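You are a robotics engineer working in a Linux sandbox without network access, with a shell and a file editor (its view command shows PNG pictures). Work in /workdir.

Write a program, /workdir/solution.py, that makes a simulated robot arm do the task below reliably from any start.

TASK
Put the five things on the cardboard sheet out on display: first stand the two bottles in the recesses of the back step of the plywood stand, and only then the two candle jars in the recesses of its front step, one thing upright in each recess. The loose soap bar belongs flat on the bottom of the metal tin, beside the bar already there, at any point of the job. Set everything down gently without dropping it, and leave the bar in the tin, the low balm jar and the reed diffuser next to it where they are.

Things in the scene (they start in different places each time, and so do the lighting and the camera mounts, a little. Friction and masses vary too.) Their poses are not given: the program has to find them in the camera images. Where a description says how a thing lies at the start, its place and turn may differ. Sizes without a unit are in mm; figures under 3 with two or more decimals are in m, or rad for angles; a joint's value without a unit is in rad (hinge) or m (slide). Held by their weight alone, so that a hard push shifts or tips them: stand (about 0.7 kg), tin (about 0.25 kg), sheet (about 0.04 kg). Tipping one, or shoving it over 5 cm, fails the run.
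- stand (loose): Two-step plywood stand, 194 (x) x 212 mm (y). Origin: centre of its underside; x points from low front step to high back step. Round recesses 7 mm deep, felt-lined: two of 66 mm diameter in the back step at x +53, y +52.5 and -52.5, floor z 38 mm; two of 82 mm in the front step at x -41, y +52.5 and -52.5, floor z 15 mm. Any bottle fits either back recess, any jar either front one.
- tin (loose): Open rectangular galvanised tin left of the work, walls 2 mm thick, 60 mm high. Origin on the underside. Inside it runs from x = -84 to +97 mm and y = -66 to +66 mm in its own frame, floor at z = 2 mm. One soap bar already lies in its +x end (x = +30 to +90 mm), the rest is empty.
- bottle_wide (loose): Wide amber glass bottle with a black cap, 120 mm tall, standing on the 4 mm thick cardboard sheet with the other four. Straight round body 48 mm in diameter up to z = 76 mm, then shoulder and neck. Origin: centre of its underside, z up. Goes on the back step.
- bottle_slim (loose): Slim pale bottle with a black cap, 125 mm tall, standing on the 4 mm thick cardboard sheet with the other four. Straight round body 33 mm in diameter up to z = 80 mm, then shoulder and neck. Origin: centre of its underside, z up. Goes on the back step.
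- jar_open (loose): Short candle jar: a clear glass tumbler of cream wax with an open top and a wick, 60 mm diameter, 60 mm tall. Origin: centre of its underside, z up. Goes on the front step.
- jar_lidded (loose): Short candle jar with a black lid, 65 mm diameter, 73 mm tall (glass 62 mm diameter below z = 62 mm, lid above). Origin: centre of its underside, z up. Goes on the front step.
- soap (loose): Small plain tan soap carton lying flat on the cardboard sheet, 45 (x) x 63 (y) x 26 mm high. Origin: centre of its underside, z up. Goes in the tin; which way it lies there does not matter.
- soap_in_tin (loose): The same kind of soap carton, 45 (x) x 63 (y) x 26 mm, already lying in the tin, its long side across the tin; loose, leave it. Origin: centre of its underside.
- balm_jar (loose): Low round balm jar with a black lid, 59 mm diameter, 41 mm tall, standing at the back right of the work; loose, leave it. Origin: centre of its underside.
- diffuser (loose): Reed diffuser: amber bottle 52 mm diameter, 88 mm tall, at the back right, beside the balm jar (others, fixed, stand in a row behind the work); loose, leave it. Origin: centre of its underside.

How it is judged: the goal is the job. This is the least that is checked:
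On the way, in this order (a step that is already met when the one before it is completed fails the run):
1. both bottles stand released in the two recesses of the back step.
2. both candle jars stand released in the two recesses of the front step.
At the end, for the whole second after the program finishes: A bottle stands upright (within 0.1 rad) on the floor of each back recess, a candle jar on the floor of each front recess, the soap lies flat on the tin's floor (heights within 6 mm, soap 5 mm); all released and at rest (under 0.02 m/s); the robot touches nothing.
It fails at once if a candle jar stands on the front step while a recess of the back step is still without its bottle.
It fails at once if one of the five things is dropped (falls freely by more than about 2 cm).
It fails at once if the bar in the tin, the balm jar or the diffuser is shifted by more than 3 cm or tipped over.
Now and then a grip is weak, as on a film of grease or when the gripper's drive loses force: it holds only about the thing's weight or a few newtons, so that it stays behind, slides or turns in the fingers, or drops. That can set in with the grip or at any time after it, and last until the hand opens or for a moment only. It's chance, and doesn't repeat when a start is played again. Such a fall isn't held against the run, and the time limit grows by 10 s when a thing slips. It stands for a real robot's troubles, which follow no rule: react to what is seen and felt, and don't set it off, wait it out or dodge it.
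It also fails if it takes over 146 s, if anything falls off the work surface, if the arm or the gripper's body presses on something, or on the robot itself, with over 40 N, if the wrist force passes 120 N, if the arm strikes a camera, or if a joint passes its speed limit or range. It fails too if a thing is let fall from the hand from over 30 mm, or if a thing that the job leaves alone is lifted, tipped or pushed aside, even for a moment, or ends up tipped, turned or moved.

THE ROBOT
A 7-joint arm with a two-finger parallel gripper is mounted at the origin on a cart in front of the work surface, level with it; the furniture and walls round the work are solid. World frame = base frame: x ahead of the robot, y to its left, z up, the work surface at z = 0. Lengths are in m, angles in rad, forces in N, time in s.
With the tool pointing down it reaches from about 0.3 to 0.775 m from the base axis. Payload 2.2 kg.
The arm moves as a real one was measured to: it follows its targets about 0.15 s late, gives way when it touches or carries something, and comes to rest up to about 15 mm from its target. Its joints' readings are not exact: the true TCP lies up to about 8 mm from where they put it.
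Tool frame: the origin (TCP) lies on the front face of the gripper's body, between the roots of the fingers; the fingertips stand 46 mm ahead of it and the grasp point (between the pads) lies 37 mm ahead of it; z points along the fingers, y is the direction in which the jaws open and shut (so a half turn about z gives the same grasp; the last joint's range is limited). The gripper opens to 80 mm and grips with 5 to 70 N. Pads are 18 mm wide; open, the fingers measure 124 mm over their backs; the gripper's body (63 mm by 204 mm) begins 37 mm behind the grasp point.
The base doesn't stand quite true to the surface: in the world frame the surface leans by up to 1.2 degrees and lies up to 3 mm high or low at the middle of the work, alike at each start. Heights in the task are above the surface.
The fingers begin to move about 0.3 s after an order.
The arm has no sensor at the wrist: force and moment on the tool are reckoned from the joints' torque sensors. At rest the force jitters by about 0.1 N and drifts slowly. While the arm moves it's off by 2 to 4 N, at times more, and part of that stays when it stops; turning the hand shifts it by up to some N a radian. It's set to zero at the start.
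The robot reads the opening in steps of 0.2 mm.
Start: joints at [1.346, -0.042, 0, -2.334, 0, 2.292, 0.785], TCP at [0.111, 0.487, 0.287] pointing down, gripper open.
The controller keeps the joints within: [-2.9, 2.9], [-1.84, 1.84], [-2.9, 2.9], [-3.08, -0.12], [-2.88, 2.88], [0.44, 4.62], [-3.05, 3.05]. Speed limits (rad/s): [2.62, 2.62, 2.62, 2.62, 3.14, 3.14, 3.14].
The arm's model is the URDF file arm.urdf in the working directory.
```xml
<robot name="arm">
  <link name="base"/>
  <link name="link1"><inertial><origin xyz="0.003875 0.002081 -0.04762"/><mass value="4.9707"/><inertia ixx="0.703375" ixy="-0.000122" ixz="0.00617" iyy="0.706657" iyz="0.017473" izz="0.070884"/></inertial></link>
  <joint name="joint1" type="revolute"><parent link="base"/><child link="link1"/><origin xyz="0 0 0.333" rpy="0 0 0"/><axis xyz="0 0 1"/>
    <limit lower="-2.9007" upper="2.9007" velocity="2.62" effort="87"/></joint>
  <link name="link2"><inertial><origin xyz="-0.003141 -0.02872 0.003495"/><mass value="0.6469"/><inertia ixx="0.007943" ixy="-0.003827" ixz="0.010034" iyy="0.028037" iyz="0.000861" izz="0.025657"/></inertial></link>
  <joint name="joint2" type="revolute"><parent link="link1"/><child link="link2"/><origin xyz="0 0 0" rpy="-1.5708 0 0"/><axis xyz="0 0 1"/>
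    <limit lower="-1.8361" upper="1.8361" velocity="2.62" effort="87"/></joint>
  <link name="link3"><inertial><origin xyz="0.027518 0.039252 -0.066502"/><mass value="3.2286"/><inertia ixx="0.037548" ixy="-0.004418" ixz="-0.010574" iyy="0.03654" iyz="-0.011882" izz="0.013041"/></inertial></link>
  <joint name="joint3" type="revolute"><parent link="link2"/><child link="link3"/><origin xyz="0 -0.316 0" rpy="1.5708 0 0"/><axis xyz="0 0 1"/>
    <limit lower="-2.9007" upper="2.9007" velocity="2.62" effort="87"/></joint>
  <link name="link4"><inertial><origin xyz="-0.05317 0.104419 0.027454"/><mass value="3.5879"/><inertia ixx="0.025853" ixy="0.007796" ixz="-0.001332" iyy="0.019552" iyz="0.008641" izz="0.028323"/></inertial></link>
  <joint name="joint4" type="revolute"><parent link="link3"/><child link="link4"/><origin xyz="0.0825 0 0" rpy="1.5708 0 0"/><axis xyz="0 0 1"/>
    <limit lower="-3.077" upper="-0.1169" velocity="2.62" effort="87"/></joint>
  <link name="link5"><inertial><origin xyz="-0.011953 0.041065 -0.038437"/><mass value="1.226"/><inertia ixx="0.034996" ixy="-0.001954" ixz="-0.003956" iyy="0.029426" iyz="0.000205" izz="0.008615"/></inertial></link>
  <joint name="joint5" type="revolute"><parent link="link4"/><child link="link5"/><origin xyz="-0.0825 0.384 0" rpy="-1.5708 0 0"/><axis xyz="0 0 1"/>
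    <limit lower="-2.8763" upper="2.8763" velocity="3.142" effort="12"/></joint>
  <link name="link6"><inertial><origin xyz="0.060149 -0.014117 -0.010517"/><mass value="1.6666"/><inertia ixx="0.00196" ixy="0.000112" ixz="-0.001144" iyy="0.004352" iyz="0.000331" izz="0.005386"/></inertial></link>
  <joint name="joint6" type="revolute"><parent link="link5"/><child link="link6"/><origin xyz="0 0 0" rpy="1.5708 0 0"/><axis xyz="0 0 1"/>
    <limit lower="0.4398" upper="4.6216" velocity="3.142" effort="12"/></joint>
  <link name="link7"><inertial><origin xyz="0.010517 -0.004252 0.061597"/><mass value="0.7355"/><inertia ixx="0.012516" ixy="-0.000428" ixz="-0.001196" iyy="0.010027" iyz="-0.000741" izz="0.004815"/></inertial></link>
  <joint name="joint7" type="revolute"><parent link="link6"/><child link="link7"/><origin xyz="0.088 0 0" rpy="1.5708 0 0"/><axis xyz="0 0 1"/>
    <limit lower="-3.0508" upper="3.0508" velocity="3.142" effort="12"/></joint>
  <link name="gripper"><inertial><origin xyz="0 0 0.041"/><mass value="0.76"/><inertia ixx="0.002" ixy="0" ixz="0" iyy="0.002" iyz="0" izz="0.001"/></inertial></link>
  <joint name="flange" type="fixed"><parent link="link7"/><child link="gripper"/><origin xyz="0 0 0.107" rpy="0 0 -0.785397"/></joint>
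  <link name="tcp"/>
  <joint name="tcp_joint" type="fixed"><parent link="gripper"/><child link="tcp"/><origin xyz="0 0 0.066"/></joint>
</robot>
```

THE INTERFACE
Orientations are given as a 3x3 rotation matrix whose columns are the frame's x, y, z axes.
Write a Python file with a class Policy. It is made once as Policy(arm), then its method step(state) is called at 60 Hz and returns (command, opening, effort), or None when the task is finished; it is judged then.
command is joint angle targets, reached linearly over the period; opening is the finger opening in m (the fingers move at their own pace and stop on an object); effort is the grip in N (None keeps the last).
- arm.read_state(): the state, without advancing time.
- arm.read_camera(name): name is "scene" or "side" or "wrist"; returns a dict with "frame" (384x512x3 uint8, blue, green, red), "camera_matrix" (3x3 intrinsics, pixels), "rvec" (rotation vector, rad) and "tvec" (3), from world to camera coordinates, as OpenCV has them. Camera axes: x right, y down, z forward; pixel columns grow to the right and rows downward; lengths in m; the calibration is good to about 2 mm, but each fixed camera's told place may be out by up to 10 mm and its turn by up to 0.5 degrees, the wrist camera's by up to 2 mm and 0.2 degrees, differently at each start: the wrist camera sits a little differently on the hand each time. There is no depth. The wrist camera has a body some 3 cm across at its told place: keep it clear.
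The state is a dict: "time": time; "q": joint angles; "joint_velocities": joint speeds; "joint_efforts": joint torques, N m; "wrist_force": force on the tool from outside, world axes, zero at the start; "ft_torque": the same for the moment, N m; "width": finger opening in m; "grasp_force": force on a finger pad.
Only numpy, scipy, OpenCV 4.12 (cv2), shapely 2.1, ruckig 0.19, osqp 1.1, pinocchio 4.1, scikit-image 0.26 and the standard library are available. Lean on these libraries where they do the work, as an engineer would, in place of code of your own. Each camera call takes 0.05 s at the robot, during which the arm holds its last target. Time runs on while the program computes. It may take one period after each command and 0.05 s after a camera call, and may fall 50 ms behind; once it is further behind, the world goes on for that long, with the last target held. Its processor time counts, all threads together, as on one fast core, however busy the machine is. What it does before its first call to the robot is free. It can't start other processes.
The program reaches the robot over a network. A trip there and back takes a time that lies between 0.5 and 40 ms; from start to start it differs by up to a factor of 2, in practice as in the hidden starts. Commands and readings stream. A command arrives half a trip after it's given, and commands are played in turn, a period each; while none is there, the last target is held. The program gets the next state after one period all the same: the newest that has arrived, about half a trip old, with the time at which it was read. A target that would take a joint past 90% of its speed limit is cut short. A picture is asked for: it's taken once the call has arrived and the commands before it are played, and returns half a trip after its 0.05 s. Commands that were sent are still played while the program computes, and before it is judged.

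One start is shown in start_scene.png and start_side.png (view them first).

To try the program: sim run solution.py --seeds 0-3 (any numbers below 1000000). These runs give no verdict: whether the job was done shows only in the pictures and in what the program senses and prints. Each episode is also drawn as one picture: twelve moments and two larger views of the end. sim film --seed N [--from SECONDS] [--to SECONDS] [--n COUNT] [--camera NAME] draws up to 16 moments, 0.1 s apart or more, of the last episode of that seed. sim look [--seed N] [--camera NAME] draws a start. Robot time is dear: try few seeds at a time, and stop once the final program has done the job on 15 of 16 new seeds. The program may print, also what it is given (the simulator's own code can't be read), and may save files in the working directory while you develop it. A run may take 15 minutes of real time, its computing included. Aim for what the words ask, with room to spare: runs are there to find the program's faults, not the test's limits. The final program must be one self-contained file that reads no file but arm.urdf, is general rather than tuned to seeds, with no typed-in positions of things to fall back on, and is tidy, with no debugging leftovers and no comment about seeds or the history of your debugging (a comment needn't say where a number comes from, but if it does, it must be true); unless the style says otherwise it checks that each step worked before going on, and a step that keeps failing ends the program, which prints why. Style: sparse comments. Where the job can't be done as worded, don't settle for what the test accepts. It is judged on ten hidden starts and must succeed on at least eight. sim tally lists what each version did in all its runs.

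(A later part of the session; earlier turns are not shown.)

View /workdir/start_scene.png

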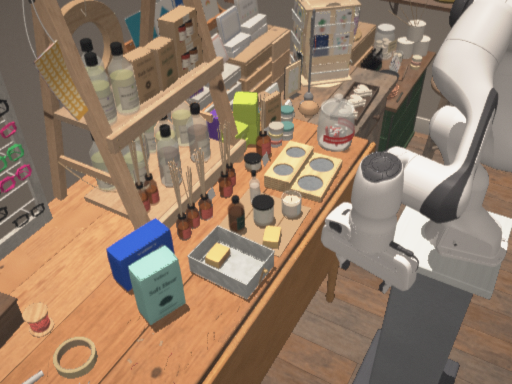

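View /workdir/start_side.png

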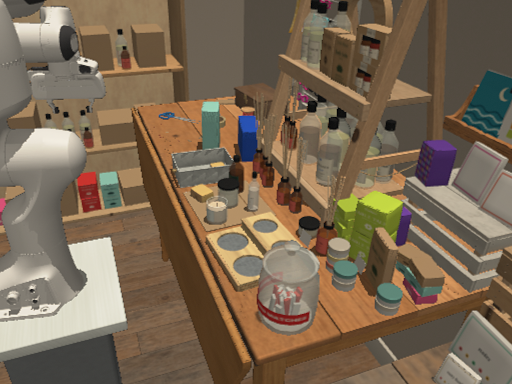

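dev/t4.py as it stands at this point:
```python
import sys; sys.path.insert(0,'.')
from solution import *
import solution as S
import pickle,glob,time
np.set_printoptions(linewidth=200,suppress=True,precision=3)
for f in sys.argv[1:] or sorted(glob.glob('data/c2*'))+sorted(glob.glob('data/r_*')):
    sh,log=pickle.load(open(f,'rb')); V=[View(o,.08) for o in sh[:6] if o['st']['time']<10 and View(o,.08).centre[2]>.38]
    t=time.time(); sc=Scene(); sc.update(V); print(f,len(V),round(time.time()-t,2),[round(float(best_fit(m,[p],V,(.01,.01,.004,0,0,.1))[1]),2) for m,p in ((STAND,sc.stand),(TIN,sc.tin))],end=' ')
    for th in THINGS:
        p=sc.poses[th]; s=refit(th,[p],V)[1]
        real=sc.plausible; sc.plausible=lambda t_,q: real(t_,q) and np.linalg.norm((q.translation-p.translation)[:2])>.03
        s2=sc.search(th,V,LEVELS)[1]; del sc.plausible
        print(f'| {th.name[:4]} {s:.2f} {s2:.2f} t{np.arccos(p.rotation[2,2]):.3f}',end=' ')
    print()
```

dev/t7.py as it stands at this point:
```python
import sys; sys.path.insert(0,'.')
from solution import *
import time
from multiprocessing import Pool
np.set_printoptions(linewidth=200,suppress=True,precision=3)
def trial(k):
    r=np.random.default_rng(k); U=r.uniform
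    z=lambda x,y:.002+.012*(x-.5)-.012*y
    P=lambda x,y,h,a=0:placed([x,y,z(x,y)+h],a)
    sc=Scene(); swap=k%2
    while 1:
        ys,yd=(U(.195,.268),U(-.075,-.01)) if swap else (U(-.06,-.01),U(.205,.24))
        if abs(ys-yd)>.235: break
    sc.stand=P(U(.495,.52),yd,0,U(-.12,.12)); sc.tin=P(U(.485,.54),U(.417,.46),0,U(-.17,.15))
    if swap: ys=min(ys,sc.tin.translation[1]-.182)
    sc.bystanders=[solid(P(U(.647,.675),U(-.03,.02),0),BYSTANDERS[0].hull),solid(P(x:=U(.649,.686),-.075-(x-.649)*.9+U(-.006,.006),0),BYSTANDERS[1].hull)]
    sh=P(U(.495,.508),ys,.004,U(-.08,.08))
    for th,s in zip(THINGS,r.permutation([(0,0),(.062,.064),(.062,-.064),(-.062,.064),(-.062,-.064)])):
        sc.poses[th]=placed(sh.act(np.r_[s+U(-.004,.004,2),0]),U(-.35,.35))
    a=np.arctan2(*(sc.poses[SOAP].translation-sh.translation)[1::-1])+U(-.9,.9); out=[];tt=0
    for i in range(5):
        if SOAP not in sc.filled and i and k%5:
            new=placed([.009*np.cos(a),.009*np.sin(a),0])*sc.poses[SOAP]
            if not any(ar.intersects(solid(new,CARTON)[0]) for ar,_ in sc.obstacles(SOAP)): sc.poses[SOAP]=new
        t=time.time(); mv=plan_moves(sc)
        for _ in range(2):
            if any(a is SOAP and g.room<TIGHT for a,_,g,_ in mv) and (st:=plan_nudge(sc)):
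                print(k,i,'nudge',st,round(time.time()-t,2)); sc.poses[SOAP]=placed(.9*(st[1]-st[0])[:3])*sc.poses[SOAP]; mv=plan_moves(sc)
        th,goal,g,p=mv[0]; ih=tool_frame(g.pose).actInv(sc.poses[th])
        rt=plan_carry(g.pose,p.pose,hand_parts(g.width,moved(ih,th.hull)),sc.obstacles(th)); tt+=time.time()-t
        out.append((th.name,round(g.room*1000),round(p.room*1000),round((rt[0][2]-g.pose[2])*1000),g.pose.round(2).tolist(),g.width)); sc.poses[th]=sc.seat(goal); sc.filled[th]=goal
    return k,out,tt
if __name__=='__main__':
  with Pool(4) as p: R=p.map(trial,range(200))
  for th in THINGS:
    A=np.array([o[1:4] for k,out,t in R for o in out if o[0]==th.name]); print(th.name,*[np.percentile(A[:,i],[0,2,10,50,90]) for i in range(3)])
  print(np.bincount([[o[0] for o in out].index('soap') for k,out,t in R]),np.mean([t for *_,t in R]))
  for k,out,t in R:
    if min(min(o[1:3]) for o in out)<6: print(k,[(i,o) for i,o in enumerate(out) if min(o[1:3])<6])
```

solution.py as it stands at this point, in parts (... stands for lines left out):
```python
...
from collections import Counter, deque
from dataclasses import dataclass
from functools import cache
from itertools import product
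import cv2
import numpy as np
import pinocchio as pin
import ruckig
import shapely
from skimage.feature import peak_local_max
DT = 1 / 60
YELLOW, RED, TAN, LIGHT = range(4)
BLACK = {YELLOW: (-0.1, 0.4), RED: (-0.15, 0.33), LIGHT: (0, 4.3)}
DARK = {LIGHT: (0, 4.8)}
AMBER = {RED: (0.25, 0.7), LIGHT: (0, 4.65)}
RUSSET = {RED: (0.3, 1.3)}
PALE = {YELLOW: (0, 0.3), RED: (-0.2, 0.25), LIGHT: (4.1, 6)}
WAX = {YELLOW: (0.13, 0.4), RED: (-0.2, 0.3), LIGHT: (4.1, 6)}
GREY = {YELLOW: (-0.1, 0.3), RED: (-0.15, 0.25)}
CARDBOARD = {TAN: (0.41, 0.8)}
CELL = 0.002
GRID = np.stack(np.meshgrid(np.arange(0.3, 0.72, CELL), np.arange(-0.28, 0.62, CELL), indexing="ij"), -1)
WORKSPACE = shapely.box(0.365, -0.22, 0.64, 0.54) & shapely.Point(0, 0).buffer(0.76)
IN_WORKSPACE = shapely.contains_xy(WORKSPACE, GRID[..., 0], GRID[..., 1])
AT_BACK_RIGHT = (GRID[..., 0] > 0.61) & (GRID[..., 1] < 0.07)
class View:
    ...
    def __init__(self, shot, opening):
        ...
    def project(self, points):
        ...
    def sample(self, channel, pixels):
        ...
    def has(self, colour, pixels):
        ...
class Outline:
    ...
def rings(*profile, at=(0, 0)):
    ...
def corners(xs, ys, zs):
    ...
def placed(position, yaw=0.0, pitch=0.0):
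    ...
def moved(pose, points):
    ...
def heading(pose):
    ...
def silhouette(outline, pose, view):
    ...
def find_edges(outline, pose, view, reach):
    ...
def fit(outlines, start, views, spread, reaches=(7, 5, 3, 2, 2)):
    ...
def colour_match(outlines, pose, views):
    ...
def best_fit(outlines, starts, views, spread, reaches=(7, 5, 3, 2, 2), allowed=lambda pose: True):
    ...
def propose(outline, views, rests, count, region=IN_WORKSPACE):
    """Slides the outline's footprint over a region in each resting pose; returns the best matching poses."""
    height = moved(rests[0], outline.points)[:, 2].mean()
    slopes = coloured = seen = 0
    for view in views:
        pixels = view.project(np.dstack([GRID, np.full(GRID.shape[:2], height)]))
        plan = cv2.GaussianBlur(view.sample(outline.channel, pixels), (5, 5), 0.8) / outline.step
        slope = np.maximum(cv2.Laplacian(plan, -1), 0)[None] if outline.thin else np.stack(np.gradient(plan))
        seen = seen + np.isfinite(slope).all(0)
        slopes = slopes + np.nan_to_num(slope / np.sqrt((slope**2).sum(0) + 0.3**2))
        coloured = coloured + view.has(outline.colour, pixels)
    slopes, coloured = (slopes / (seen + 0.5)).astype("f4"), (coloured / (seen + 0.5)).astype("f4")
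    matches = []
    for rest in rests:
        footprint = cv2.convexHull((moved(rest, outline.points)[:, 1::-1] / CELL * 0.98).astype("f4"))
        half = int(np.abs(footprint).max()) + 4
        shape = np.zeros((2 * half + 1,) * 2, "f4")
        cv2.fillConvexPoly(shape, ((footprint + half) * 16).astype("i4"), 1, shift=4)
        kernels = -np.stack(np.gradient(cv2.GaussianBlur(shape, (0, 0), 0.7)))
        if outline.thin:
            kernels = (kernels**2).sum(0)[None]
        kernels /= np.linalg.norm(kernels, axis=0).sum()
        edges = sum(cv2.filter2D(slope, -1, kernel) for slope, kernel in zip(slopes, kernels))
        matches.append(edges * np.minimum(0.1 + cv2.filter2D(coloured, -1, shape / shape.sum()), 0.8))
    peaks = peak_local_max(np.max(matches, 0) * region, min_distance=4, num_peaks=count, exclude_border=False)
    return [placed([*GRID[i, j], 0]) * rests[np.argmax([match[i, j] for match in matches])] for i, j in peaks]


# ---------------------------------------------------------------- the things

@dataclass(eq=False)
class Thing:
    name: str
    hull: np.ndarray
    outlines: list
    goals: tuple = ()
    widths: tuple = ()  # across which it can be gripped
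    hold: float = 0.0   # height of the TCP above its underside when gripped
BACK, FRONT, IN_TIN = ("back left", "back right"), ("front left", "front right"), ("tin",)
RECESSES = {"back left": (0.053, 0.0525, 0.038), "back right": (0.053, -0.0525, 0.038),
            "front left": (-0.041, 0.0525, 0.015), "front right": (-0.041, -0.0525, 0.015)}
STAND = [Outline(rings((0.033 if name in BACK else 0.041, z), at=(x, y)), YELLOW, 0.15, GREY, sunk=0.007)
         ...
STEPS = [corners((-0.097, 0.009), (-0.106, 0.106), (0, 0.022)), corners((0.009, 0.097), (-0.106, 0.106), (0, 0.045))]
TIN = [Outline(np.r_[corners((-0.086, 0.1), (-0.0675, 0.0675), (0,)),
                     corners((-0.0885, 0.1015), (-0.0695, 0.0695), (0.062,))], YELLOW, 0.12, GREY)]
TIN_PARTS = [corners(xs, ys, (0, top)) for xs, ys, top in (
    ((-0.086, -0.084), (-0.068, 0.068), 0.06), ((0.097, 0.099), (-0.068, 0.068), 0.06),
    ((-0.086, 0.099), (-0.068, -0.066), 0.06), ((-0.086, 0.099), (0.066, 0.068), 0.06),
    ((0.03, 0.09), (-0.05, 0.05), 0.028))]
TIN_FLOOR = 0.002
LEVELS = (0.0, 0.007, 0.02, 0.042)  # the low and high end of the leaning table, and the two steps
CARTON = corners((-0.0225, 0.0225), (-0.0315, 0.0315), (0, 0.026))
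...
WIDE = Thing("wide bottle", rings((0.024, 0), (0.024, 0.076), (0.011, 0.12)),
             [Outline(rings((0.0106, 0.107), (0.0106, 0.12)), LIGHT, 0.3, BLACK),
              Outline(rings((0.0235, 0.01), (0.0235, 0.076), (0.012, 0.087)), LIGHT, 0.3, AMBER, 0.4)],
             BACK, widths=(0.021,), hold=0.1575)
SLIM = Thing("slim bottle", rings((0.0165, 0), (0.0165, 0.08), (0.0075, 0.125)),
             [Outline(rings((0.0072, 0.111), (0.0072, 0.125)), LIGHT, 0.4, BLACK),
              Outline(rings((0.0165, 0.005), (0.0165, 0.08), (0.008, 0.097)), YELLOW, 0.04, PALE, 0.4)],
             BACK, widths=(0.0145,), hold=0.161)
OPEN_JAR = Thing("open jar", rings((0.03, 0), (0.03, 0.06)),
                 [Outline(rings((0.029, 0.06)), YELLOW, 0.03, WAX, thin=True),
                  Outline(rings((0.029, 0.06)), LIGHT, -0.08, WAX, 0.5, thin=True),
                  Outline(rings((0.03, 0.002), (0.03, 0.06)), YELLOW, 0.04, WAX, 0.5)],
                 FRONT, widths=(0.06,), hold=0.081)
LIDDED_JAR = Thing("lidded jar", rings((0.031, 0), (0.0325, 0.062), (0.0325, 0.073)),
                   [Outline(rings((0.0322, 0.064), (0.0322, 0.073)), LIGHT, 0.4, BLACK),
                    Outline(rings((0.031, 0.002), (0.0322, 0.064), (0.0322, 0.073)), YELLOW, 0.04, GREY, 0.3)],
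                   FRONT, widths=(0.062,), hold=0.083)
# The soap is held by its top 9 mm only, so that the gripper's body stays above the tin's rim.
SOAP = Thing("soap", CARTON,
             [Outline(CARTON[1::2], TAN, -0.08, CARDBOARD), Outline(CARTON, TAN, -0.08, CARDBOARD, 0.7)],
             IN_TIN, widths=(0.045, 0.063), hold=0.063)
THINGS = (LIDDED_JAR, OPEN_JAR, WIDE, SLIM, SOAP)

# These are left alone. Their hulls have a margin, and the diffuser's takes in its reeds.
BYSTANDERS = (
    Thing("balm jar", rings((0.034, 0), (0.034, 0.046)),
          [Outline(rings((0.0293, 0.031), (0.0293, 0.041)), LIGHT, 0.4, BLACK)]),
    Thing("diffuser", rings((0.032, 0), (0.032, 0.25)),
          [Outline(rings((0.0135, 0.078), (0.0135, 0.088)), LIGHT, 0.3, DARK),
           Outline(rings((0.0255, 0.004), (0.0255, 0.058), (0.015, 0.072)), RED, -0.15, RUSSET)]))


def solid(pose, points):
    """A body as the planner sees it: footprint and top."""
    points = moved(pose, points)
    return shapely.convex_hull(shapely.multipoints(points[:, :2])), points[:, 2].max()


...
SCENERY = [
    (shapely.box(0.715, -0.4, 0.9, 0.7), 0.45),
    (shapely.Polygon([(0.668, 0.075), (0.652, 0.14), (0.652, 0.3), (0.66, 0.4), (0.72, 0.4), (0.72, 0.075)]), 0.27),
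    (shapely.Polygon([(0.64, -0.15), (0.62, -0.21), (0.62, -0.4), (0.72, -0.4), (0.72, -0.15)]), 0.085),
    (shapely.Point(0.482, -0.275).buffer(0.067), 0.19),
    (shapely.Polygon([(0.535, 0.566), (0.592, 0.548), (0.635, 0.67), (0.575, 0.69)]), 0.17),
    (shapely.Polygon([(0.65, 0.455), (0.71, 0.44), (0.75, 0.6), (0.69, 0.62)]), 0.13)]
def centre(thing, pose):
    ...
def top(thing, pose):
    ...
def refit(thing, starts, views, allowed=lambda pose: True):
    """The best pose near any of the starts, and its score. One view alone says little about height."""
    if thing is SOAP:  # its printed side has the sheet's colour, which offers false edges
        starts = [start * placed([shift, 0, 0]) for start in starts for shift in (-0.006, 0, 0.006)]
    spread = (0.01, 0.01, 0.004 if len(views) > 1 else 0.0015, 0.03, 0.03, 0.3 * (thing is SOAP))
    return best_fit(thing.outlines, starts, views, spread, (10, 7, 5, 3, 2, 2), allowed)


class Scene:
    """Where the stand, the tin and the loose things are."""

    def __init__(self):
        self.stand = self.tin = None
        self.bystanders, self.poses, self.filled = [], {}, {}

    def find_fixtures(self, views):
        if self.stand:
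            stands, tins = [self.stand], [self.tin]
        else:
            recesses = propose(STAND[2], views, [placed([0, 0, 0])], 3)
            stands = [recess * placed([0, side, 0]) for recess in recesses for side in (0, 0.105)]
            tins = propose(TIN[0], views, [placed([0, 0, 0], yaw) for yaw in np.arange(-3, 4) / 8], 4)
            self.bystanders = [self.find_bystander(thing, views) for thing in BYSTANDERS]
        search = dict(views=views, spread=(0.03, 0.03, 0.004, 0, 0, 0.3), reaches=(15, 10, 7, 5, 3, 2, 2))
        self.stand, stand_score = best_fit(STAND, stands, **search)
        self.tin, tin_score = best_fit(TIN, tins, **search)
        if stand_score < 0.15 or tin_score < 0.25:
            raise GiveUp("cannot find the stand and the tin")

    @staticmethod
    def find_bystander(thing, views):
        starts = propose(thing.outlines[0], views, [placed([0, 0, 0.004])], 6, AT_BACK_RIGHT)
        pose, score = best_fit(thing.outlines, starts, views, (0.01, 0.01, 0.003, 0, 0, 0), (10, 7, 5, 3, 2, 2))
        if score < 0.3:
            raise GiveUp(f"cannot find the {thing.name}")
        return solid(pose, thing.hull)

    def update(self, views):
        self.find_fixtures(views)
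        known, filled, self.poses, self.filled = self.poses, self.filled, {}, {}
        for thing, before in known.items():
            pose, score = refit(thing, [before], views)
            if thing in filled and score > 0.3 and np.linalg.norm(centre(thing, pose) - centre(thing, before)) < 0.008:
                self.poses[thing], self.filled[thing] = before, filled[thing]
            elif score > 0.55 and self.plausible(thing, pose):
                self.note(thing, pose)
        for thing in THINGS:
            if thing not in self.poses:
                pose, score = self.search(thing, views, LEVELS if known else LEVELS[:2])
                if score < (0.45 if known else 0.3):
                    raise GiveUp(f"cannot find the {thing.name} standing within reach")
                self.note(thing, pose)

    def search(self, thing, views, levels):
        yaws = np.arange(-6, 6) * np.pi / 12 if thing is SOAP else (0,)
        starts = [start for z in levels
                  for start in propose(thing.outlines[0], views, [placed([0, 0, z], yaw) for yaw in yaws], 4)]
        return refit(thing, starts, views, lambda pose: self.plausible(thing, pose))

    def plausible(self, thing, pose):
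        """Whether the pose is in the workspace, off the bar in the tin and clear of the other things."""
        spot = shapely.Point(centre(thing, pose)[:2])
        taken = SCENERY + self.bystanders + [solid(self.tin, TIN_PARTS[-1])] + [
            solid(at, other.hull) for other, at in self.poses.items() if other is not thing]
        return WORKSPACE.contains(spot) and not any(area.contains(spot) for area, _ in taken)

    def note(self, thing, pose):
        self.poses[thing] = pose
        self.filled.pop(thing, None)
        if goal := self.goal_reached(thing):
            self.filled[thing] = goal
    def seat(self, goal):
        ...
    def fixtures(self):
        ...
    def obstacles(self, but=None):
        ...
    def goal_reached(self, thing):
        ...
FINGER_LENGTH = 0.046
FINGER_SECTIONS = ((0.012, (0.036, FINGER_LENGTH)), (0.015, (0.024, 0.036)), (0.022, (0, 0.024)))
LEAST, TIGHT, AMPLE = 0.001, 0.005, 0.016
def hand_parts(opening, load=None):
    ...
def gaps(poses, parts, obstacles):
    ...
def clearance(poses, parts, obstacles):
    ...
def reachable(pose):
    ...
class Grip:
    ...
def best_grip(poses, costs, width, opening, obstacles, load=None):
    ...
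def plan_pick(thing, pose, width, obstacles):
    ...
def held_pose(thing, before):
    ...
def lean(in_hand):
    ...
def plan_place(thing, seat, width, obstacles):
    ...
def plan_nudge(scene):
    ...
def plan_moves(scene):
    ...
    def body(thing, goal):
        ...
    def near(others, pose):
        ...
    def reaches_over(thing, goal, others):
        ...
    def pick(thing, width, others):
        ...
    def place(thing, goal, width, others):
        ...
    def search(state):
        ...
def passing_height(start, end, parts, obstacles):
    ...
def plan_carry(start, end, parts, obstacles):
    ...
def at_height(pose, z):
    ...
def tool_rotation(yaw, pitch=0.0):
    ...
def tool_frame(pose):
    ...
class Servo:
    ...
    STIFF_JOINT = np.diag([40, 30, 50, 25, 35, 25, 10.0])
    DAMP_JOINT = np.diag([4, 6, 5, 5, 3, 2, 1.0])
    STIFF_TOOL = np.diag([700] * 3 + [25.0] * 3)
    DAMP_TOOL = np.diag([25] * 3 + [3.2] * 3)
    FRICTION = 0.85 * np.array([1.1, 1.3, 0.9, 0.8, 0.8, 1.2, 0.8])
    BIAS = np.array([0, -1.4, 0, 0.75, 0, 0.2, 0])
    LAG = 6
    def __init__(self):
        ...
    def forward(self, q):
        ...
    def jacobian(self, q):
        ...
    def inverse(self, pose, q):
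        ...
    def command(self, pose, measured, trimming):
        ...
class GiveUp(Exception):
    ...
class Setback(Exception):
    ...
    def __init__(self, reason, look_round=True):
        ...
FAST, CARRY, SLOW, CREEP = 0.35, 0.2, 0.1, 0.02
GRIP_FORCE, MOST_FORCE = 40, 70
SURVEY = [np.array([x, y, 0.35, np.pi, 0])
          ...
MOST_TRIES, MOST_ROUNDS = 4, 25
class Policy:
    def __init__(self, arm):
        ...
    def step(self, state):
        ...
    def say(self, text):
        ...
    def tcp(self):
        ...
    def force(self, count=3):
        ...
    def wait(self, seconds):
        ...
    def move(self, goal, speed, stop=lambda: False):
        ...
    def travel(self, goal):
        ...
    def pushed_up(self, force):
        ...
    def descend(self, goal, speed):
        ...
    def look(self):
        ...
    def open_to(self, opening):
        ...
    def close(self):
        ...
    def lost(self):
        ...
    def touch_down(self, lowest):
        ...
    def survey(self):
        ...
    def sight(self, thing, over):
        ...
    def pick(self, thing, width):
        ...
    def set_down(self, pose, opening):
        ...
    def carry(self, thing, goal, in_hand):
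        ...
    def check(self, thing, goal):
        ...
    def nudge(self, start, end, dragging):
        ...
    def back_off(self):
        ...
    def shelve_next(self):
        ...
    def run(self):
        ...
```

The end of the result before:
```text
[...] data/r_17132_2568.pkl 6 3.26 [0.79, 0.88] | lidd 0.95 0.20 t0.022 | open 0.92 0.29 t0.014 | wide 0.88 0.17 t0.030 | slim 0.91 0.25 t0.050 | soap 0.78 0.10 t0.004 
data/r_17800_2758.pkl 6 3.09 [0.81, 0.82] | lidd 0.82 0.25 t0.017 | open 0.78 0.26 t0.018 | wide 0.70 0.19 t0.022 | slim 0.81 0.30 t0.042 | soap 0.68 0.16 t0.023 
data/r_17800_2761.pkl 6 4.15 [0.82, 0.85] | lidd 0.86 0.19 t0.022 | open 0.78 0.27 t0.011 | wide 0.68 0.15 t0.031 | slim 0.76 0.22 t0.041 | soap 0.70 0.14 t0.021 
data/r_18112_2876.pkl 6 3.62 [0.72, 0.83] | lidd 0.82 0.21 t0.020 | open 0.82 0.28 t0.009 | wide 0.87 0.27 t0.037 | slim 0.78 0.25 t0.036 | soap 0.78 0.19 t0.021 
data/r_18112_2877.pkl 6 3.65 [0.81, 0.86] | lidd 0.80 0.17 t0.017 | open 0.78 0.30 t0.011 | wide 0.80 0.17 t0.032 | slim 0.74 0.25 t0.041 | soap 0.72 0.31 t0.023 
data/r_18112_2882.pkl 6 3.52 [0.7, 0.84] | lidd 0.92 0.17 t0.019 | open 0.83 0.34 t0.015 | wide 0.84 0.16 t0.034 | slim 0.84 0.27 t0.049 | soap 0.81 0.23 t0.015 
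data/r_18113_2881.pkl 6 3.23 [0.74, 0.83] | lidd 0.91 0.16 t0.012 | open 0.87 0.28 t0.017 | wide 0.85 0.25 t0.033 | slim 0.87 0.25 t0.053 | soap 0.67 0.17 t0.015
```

```bash
cd /workdir && cat > dev/t11.py <<'E'
import sys; sys.path.insert(0,'.')
from solution import *
import pickle,glob,time
np.set_printoptions(linewidth=200,suppress=True,precision=3)
sh,log=pickle.load(open('data/r_17043_2558.pkl','rb')); V=[View(o,.08) for o in sh[:6]]
sc=Scene(); sc.update(V); th=LIDDED_JAR; p=sc.poses[th]; print(p.translation)
real=sc.plausible; sc.plausible=lambda t_,q: real(t_,q) and np.linalg.norm((q.translation-p.translation)[:2])>.03
q,s=sc.search(th,V,LEVELS); print(q.translation,q.rotation[:,2],s)
d=sc.bystanders[1][0].centroid; ims=[]
for i in (3,4,5):
    im=cv2.resize(((sh[i]['frame']/255)**.7*255).astype('u1'),None,fx=2,fy=2); print(V[i].centre)
    for z,c in ((.19,(255,0,0)),(.21,(0,255,0)),(.23,(0,0,255))):
        for u in V[i].project(rings((.02,z),at=(d.x,d.y))): cv2.circle(im,tuple((u*2+.5).astype(int).tolist()),1,c,-1)
    ims.append(im[200:,:600])
cv2.imwrite('/tmp/z.png',np.hstack(ims))
E
python3 dev/t11.py
```

View /tmp/z.png

```text
[0.45  0.14  0.001]
[ 0.545 -0.014 -0.018] [-0.006  0.014  1.   ] 0.6030562582106211
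[0.404 0.116 0.397]
[ 0.489 -0.013  0.396]
[ 0.404 -0.033  0.397]
```

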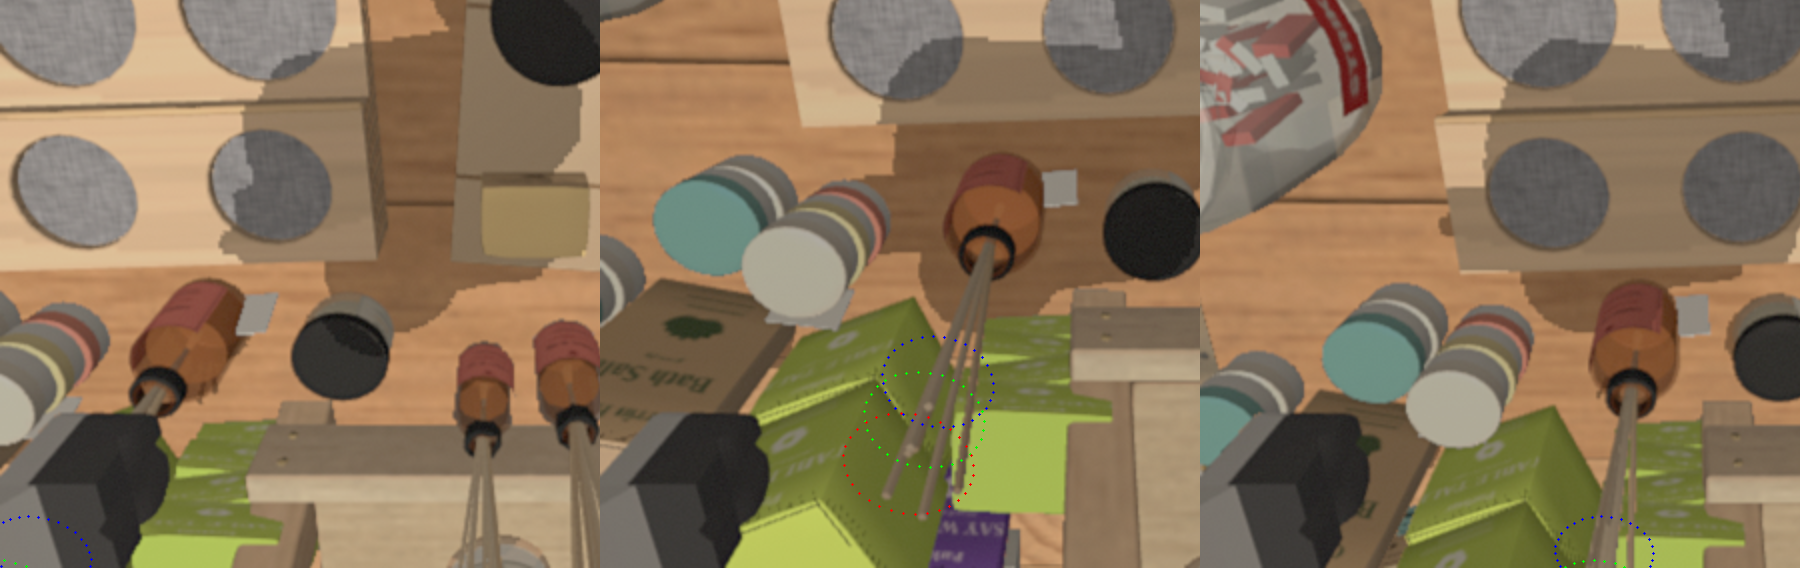

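```bash
cd /workdir && python3 - <<'E'
s=open('solution.py').read()
def rep(a,b):
    global s
    assert s.count(a)==1,(s.count(a),a)
    s=s.replace(a,b)
a=s.index("# These are left alone."); b=s.index("def solid(")
s=s[:a]+'''# To be left alone: name, outlines, and the parts to keep clear of, with a margin.
BYSTANDERS = (
    ("balm jar", [Outline(rings((0.0293, 0.031), (0.0293, 0.041)), LIGHT, 0.4, BLACK)], [rings((0.034, 0.046))]),
    ("diffuser", [Outline(rings((0.0135, 0.078), (0.0135, 0.088)), LIGHT, 0.3, DARK),
                  Outline(rings((0.0255, 0.004), (0.0255, 0.058), (0.015, 0.072)), RED, -0.15, RUSSET)],
     [rings((0.031, 0.075)), rings((0.023, 0.235))]))


'''+s[b:]
rep('''    goals: tuple = ()
    widths: tuple = ()  # across which it can be gripped
    hold: float = 0.0   # height''','''    goals: tuple
    widths: tuple  # across which it can be gripped
    hold: float    # height''')
rep('''            self.bystanders = [self.find_bystander(thing, views) for thing in BYSTANDERS]
''','''            self.find_bystanders(views)
''')
a=s.index("    @staticmethod\n    def find_bystander"); b=s.index("    def update(self, views)")
s=s[:a]+'''    def find_bystanders(self, views):
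        for name, outlines, parts in BYSTANDERS:
            starts = propose(outlines[0], views, [placed([0, 0, 0.004])], 6, AT_BACK_RIGHT)
            pose, score = best_fit(outlines, starts, views, (0.01, 0.01, 0.003, 0, 0, 0), (10, 7, 5, 3, 2, 2))
            if score < 0.3:
                raise GiveUp(f"cannot find the {name}")
            self.bystanders += [solid(pose, part) for part in parts]

'''+s[b:]
a=s.index("    def plausible("); b=s.index("    def note(")
s=s[:a]+'''    def plausible(self, thing, pose):
        """Whether the pose is in the workspace and not sunk into something else."""
        spot = shapely.Point(centre(thing, pose)[:2])
        return WORKSPACE.contains(spot) and not any(
            area.contains(spot) and pose.translation[2] < height - 0.017 for area, height in self.obstacles(but=thing))

'''+s[b:]
open('solution.py','w').write(s)
t=open('dev/t7.py').read()
t=t.replace("sc.bystanders=[solid(P(U(.647,.675),U(-.03,.02),0),BYSTANDERS[0].hull),solid(P(x:=U(.649,.686),-.075-(x-.649)*.9+U(-.006,.006),0),BYSTANDERS[1].hull)]",
"x=U(.649,.686); D=P(x,-.075-(x-.649)*.9+U(-.006,.006),0); sc.bystanders=[solid(P(U(.647,.675),U(-.03,.02),0),BYSTANDERS[0][2][0])]+[solid(D,q) for q in BYSTANDERS[1][2]]")
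open('dev/t7.py','w').write(t)
E
OMP_NUM_THREADS=1 python3 dev/t7.py 2>&1 | tail -24;  python3 dev/t4.py $(ls data/r_* | tail -20) 2>&1 | tail -22
```

```text
197 2 nudge (array([0.559, 0.331, 0.075, 3.665, 0.   ]), array([0.535, 0.306, 0.075, 3.665, 0.   ]), True) 1.91
33 1 nudge (array([0.567, 0.293, 0.075, 3.403, 0.   ]), array([0.582, 0.279, 0.075, 3.403, 0.   ]), True) 1.48
109 4 nudge (array([0.581, 0.148, 0.075, 3.665, 0.   ]), array([0.556, 0.173, 0.075, 3.665, 0.   ]), True) 0.9
77 2 nudge (array([0.582, 0.303, 0.075, 3.142, 0.   ]), array([0.582, 0.268, 0.075, 3.142, 0.   ]), True) 1.89
79 1 nudge (array([0.565, 0.307, 0.075, 3.403, 0.   ]), array([0.54 , 0.282, 0.075, 3.403, 0.   ]), True) 0.98
79 1 nudge (array([0.588, 0.29 , 0.066, 3.142, 0.   ]), array([0.562, 0.29 , 0.066, 3.142, 0.   ]), False) 2.68
87 1 nudge (array([0.564, 0.293, 0.075, 3.142, 0.   ]), array([0.564, 0.273, 0.075, 3.142, 0.   ]), True) 1.78
189 3 nudge (array([0.55 , 0.305, 0.075, 2.618, 0.   ]), array([0.515, 0.305, 0.075, 2.618, 0.   ]), True) 1.06
lidded jar [ 5.  14.  16.  33.  57.1] [12. 13. 16. 18. 19.] [31.  32.  32.  38.  85.4]
open jar [ 0.    6.96 14.   27.   60.  ] [10. 13. 15. 16. 20.] [31. 32. 32. 38. 94.]
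wide bottle [ 16.    19.98  28.    42.   115.  ] [22. 23. 24. 24. 24.] [54. 55. 55. 61. 90.]
slim bottle [  9.    19.92  29.    40.   126.  ] [22. 24. 24. 24. 24.] [54. 55. 55. 61. 90.]
soap [ 0.  5.  9. 26. 67.] [ 6.  8.  8. 15. 15.] [ 67.    67.98  71.    77.   110.  ]
[13 31 18 87 51] 2.979768440723419
31 [(4, ('open jar', 0, 15, 39, [0.56, 0.31, 0.08, 3.14, 0.0], 0.06))]
54 [(1, ('soap', 3, 9, 137, [0.57, -0.13, 0.07, 3.06, 0.0], 0.063))]
71 [(1, ('soap', 5, 8, 79, [0.57, 0.28, 0.07, 3.1, 0.0], 0.063))]
77 [(4, ('soap', 5, 8, 71, [0.59, 0.28, 0.07, 2.85, 0.0], 0.063))]
117 [(2, ('lidded jar', 5, 14, 92, [0.57, 0.31, 0.09, 2.62, 0.0], 0.062))]
147 [(3, ('open jar', 3, 17, 38, [0.57, 0.31, 0.1, 3.67, 0.0], 0.06))]
155 [(0, ('soap', 1, 8, 79, [0.55, 0.15, 0.07, 3.0, 0.0], 0.063))]
163 [(4, ('open jar', 5, 16, 39, [0.57, 0.32, 0.1, 3.67, 0.0], 0.06))]
184 [(4, ('soap', 0, 8, 137, [0.57, -0.16, 0.07, 2.85, 0.0], 0.063))]
191 [(2, ('open jar', 2, 20, 90, [0.56, 0.33, 0.08, 3.8, 0.0], 0.06))]
data/r_15685_2097.pkl 6 4.78 [0.78, 0.85] | lidd 0.81 0.20 t0.017 | open 0.72 0.26 t0.010 | wide 0.69 0.29 t0.026 | slim 0.74 0.25 t0.045 | soap 0.66 0.50 t0.020 
data/r_16251_2289.pkl 6 3.75 [0.82, 0.86] | lidd 0.82 0.28 t0.011 | open 0.86 0.26 t0.023 | wide 0.83 0.17 t0.037 | slim 0.75 0.25 t0.031 | soap 0.73 0.30 t0.008 
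data/r_16251_2293.pkl 6 2.9 [0.79, 0.79] | lidd 0.71 0.17 t0.004 | open 0.74 0.28 t0.011 | wide 0.70 0.17 t0.040 | slim 0.76 0.25 t0.033 | soap 0.64 0.37 t0.020 
data/r_16252_2287.pkl 6 2.99 [0.79, 0.87] | lidd 0.85 0.16 t0.016 | open 0.89 0.26 t0.016 | wide 0.86 0.12 t0.014 | slim 0.80 0.16 t0.039 | soap 0.78 0.51 t0.018 
data/r_16252_2291.pkl 6 2.66 [0.75, 0.88] | lidd 0.94 0.14 t0.018 | open 0.88 0.25 t0.021 | wide 0.87 0.13 t0.018 | slim 0.87 0.19 t0.041 | soap 0.70 0.26 t0.009 
data/r_16372_2323.pkl 6 2.82 [0.78, 0.85] | lidd 0.81 0.20 t0.017 | open 0.72 0.26 t0.010 | wide 0.69 0.29 t0.026 | slim 0.74 0.25 t0.045 | soap 0.66 0.50 t0.020 
data/r_16924_2496.pkl 6 3.32 [0.8, 0.89] | lidd 0.88 0.21 t0.018 | open 0.94 0.30 t0.015 | wide 0.90 0.15 t0.037 | slim 0.81 0.32 t0.035 | soap 0.81 0.31 t0.020 
data/r_16924_2497.pkl 6 3.24 [0.82, 0.87] | lidd 0.79 0.17 t0.017 | open 0.72 0.41 t0.013 | wide 0.76 0.12 t0.035 | slim 0.70 0.16 t0.037 | soap 0.64 0.31 t0.006 
data/r_16925_2494.pkl 6 2.79 [0.79, 0.87] | lidd 0.93 0.21 t0.021 | open 0.88 0.26 t0.008 | wide 0.85 0.14 t0.035 | slim 0.89 0.18 t0.041 | soap 0.77 0.52 t0.011 
data/r_16925_2495.pkl 6 2.83 [0.81, 0.82] | lidd 0.82 0.19 t0.017 | open 0.78 0.26 t0.018 | wide 0.70 0.19 t0.022 | slim 0.81 0.30 t0.042 | soap 0.68 0.40 t0.023 
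data/r_17029_2541.pkl 6 2.83 [0.79, 0.77] | lidd 0.90 0.20 t0.006 | open 0.86 0.17 t0.025 | wide 0.91 0.26 t0.033 | slim 0.79 0.26 t0.032 | soap 0.79 0.53 t0.023 
data/r_17030_2544.pkl 6 3.76 [0.82, 0.85] | lidd 0.86 0.19 t0.022 | open 0.78 0.27 t0.011 | wide 0.68 0.15 t0.031 | slim 0.76 0.22 t0.041 | soap 0.70 0.54 t0.021 
data/r_17043_2558.pkl 6 4.28 [0.81, 0.79] | lidd 0.73 0.26 t0.017 | open 0.79 0.23 t0.022 | wide 0.63 0.17 t0.034 | slim 0.77 0.28 t0.036 | soap 0.62 0.57 t0.016 
data/r_17132_2568.pkl 6 3.19 [0.79, 0.88] | lidd 0.95 0.20 t0.022 | open 0.92 0.29 t0.014 | wide 0.88 0.17 t0.030 | slim 0.91 0.25 t0.050 | soap 0.78 0.42 t0.004 
data/r_17800_2758.pkl 6 2.72 [0.81, 0.82] | lidd 0.82 0.19 t0.017 | open 0.78 0.26 t0.018 | wide 0.70 0.19 t0.022 | slim 0.81 0.30 t0.042 | soap 0.68 0.40 t0.023 
data/r_17800_2761.pkl 6 2.57 [0.82, 0.85] | lidd 0.86 0.19 t0.022 | open 0.78 0.27 t0.011 | wide 0.68 0.15 t0.031 | slim 0.76 0.22 t0.041 | soap 0.70 0.54 t0.021 
data/r_18112_2876.pkl 6 2.52 [0.72, 0.83] | lidd 0.82 0.21 t0.020 | open 0.82 0.28 t0.009 | wide 0.87 0.27 t0.037 | slim 0.78 0.25 t0.036 | soap 0.78 0.29 t0.021 
data/r_18112_2877.pkl 6 2.48 [0.81, 0.86] | lidd 0.80 0.17 t0.017 | open 0.78 0.30 t0.011 | wide 0.80 0.17 t0.032 | slim 0.74 0.25 t0.041 | soap 0.72 0.51 t0.023 
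data/r_18112_2882.pkl 6 2.5 [0.7, 0.84] | lidd 0.92 0.17 t0.019 | open 0.83 0.34 t0.015 | wide 0.84 0.16 t0.034 | slim 0.84 0.27 t0.049 | soap 0.81 0.52 t0.015 
data/r_18113_2881.pkl 6 3.6 [0.74, 0.83] | lidd 0.91 0.16 t0.012 | open 0.87 0.28 t0.017 | wide 0.85 0.25 t0.033 | slim 0.87 0.25 t0.053 | soap 0.67 0.38 t0.015
```

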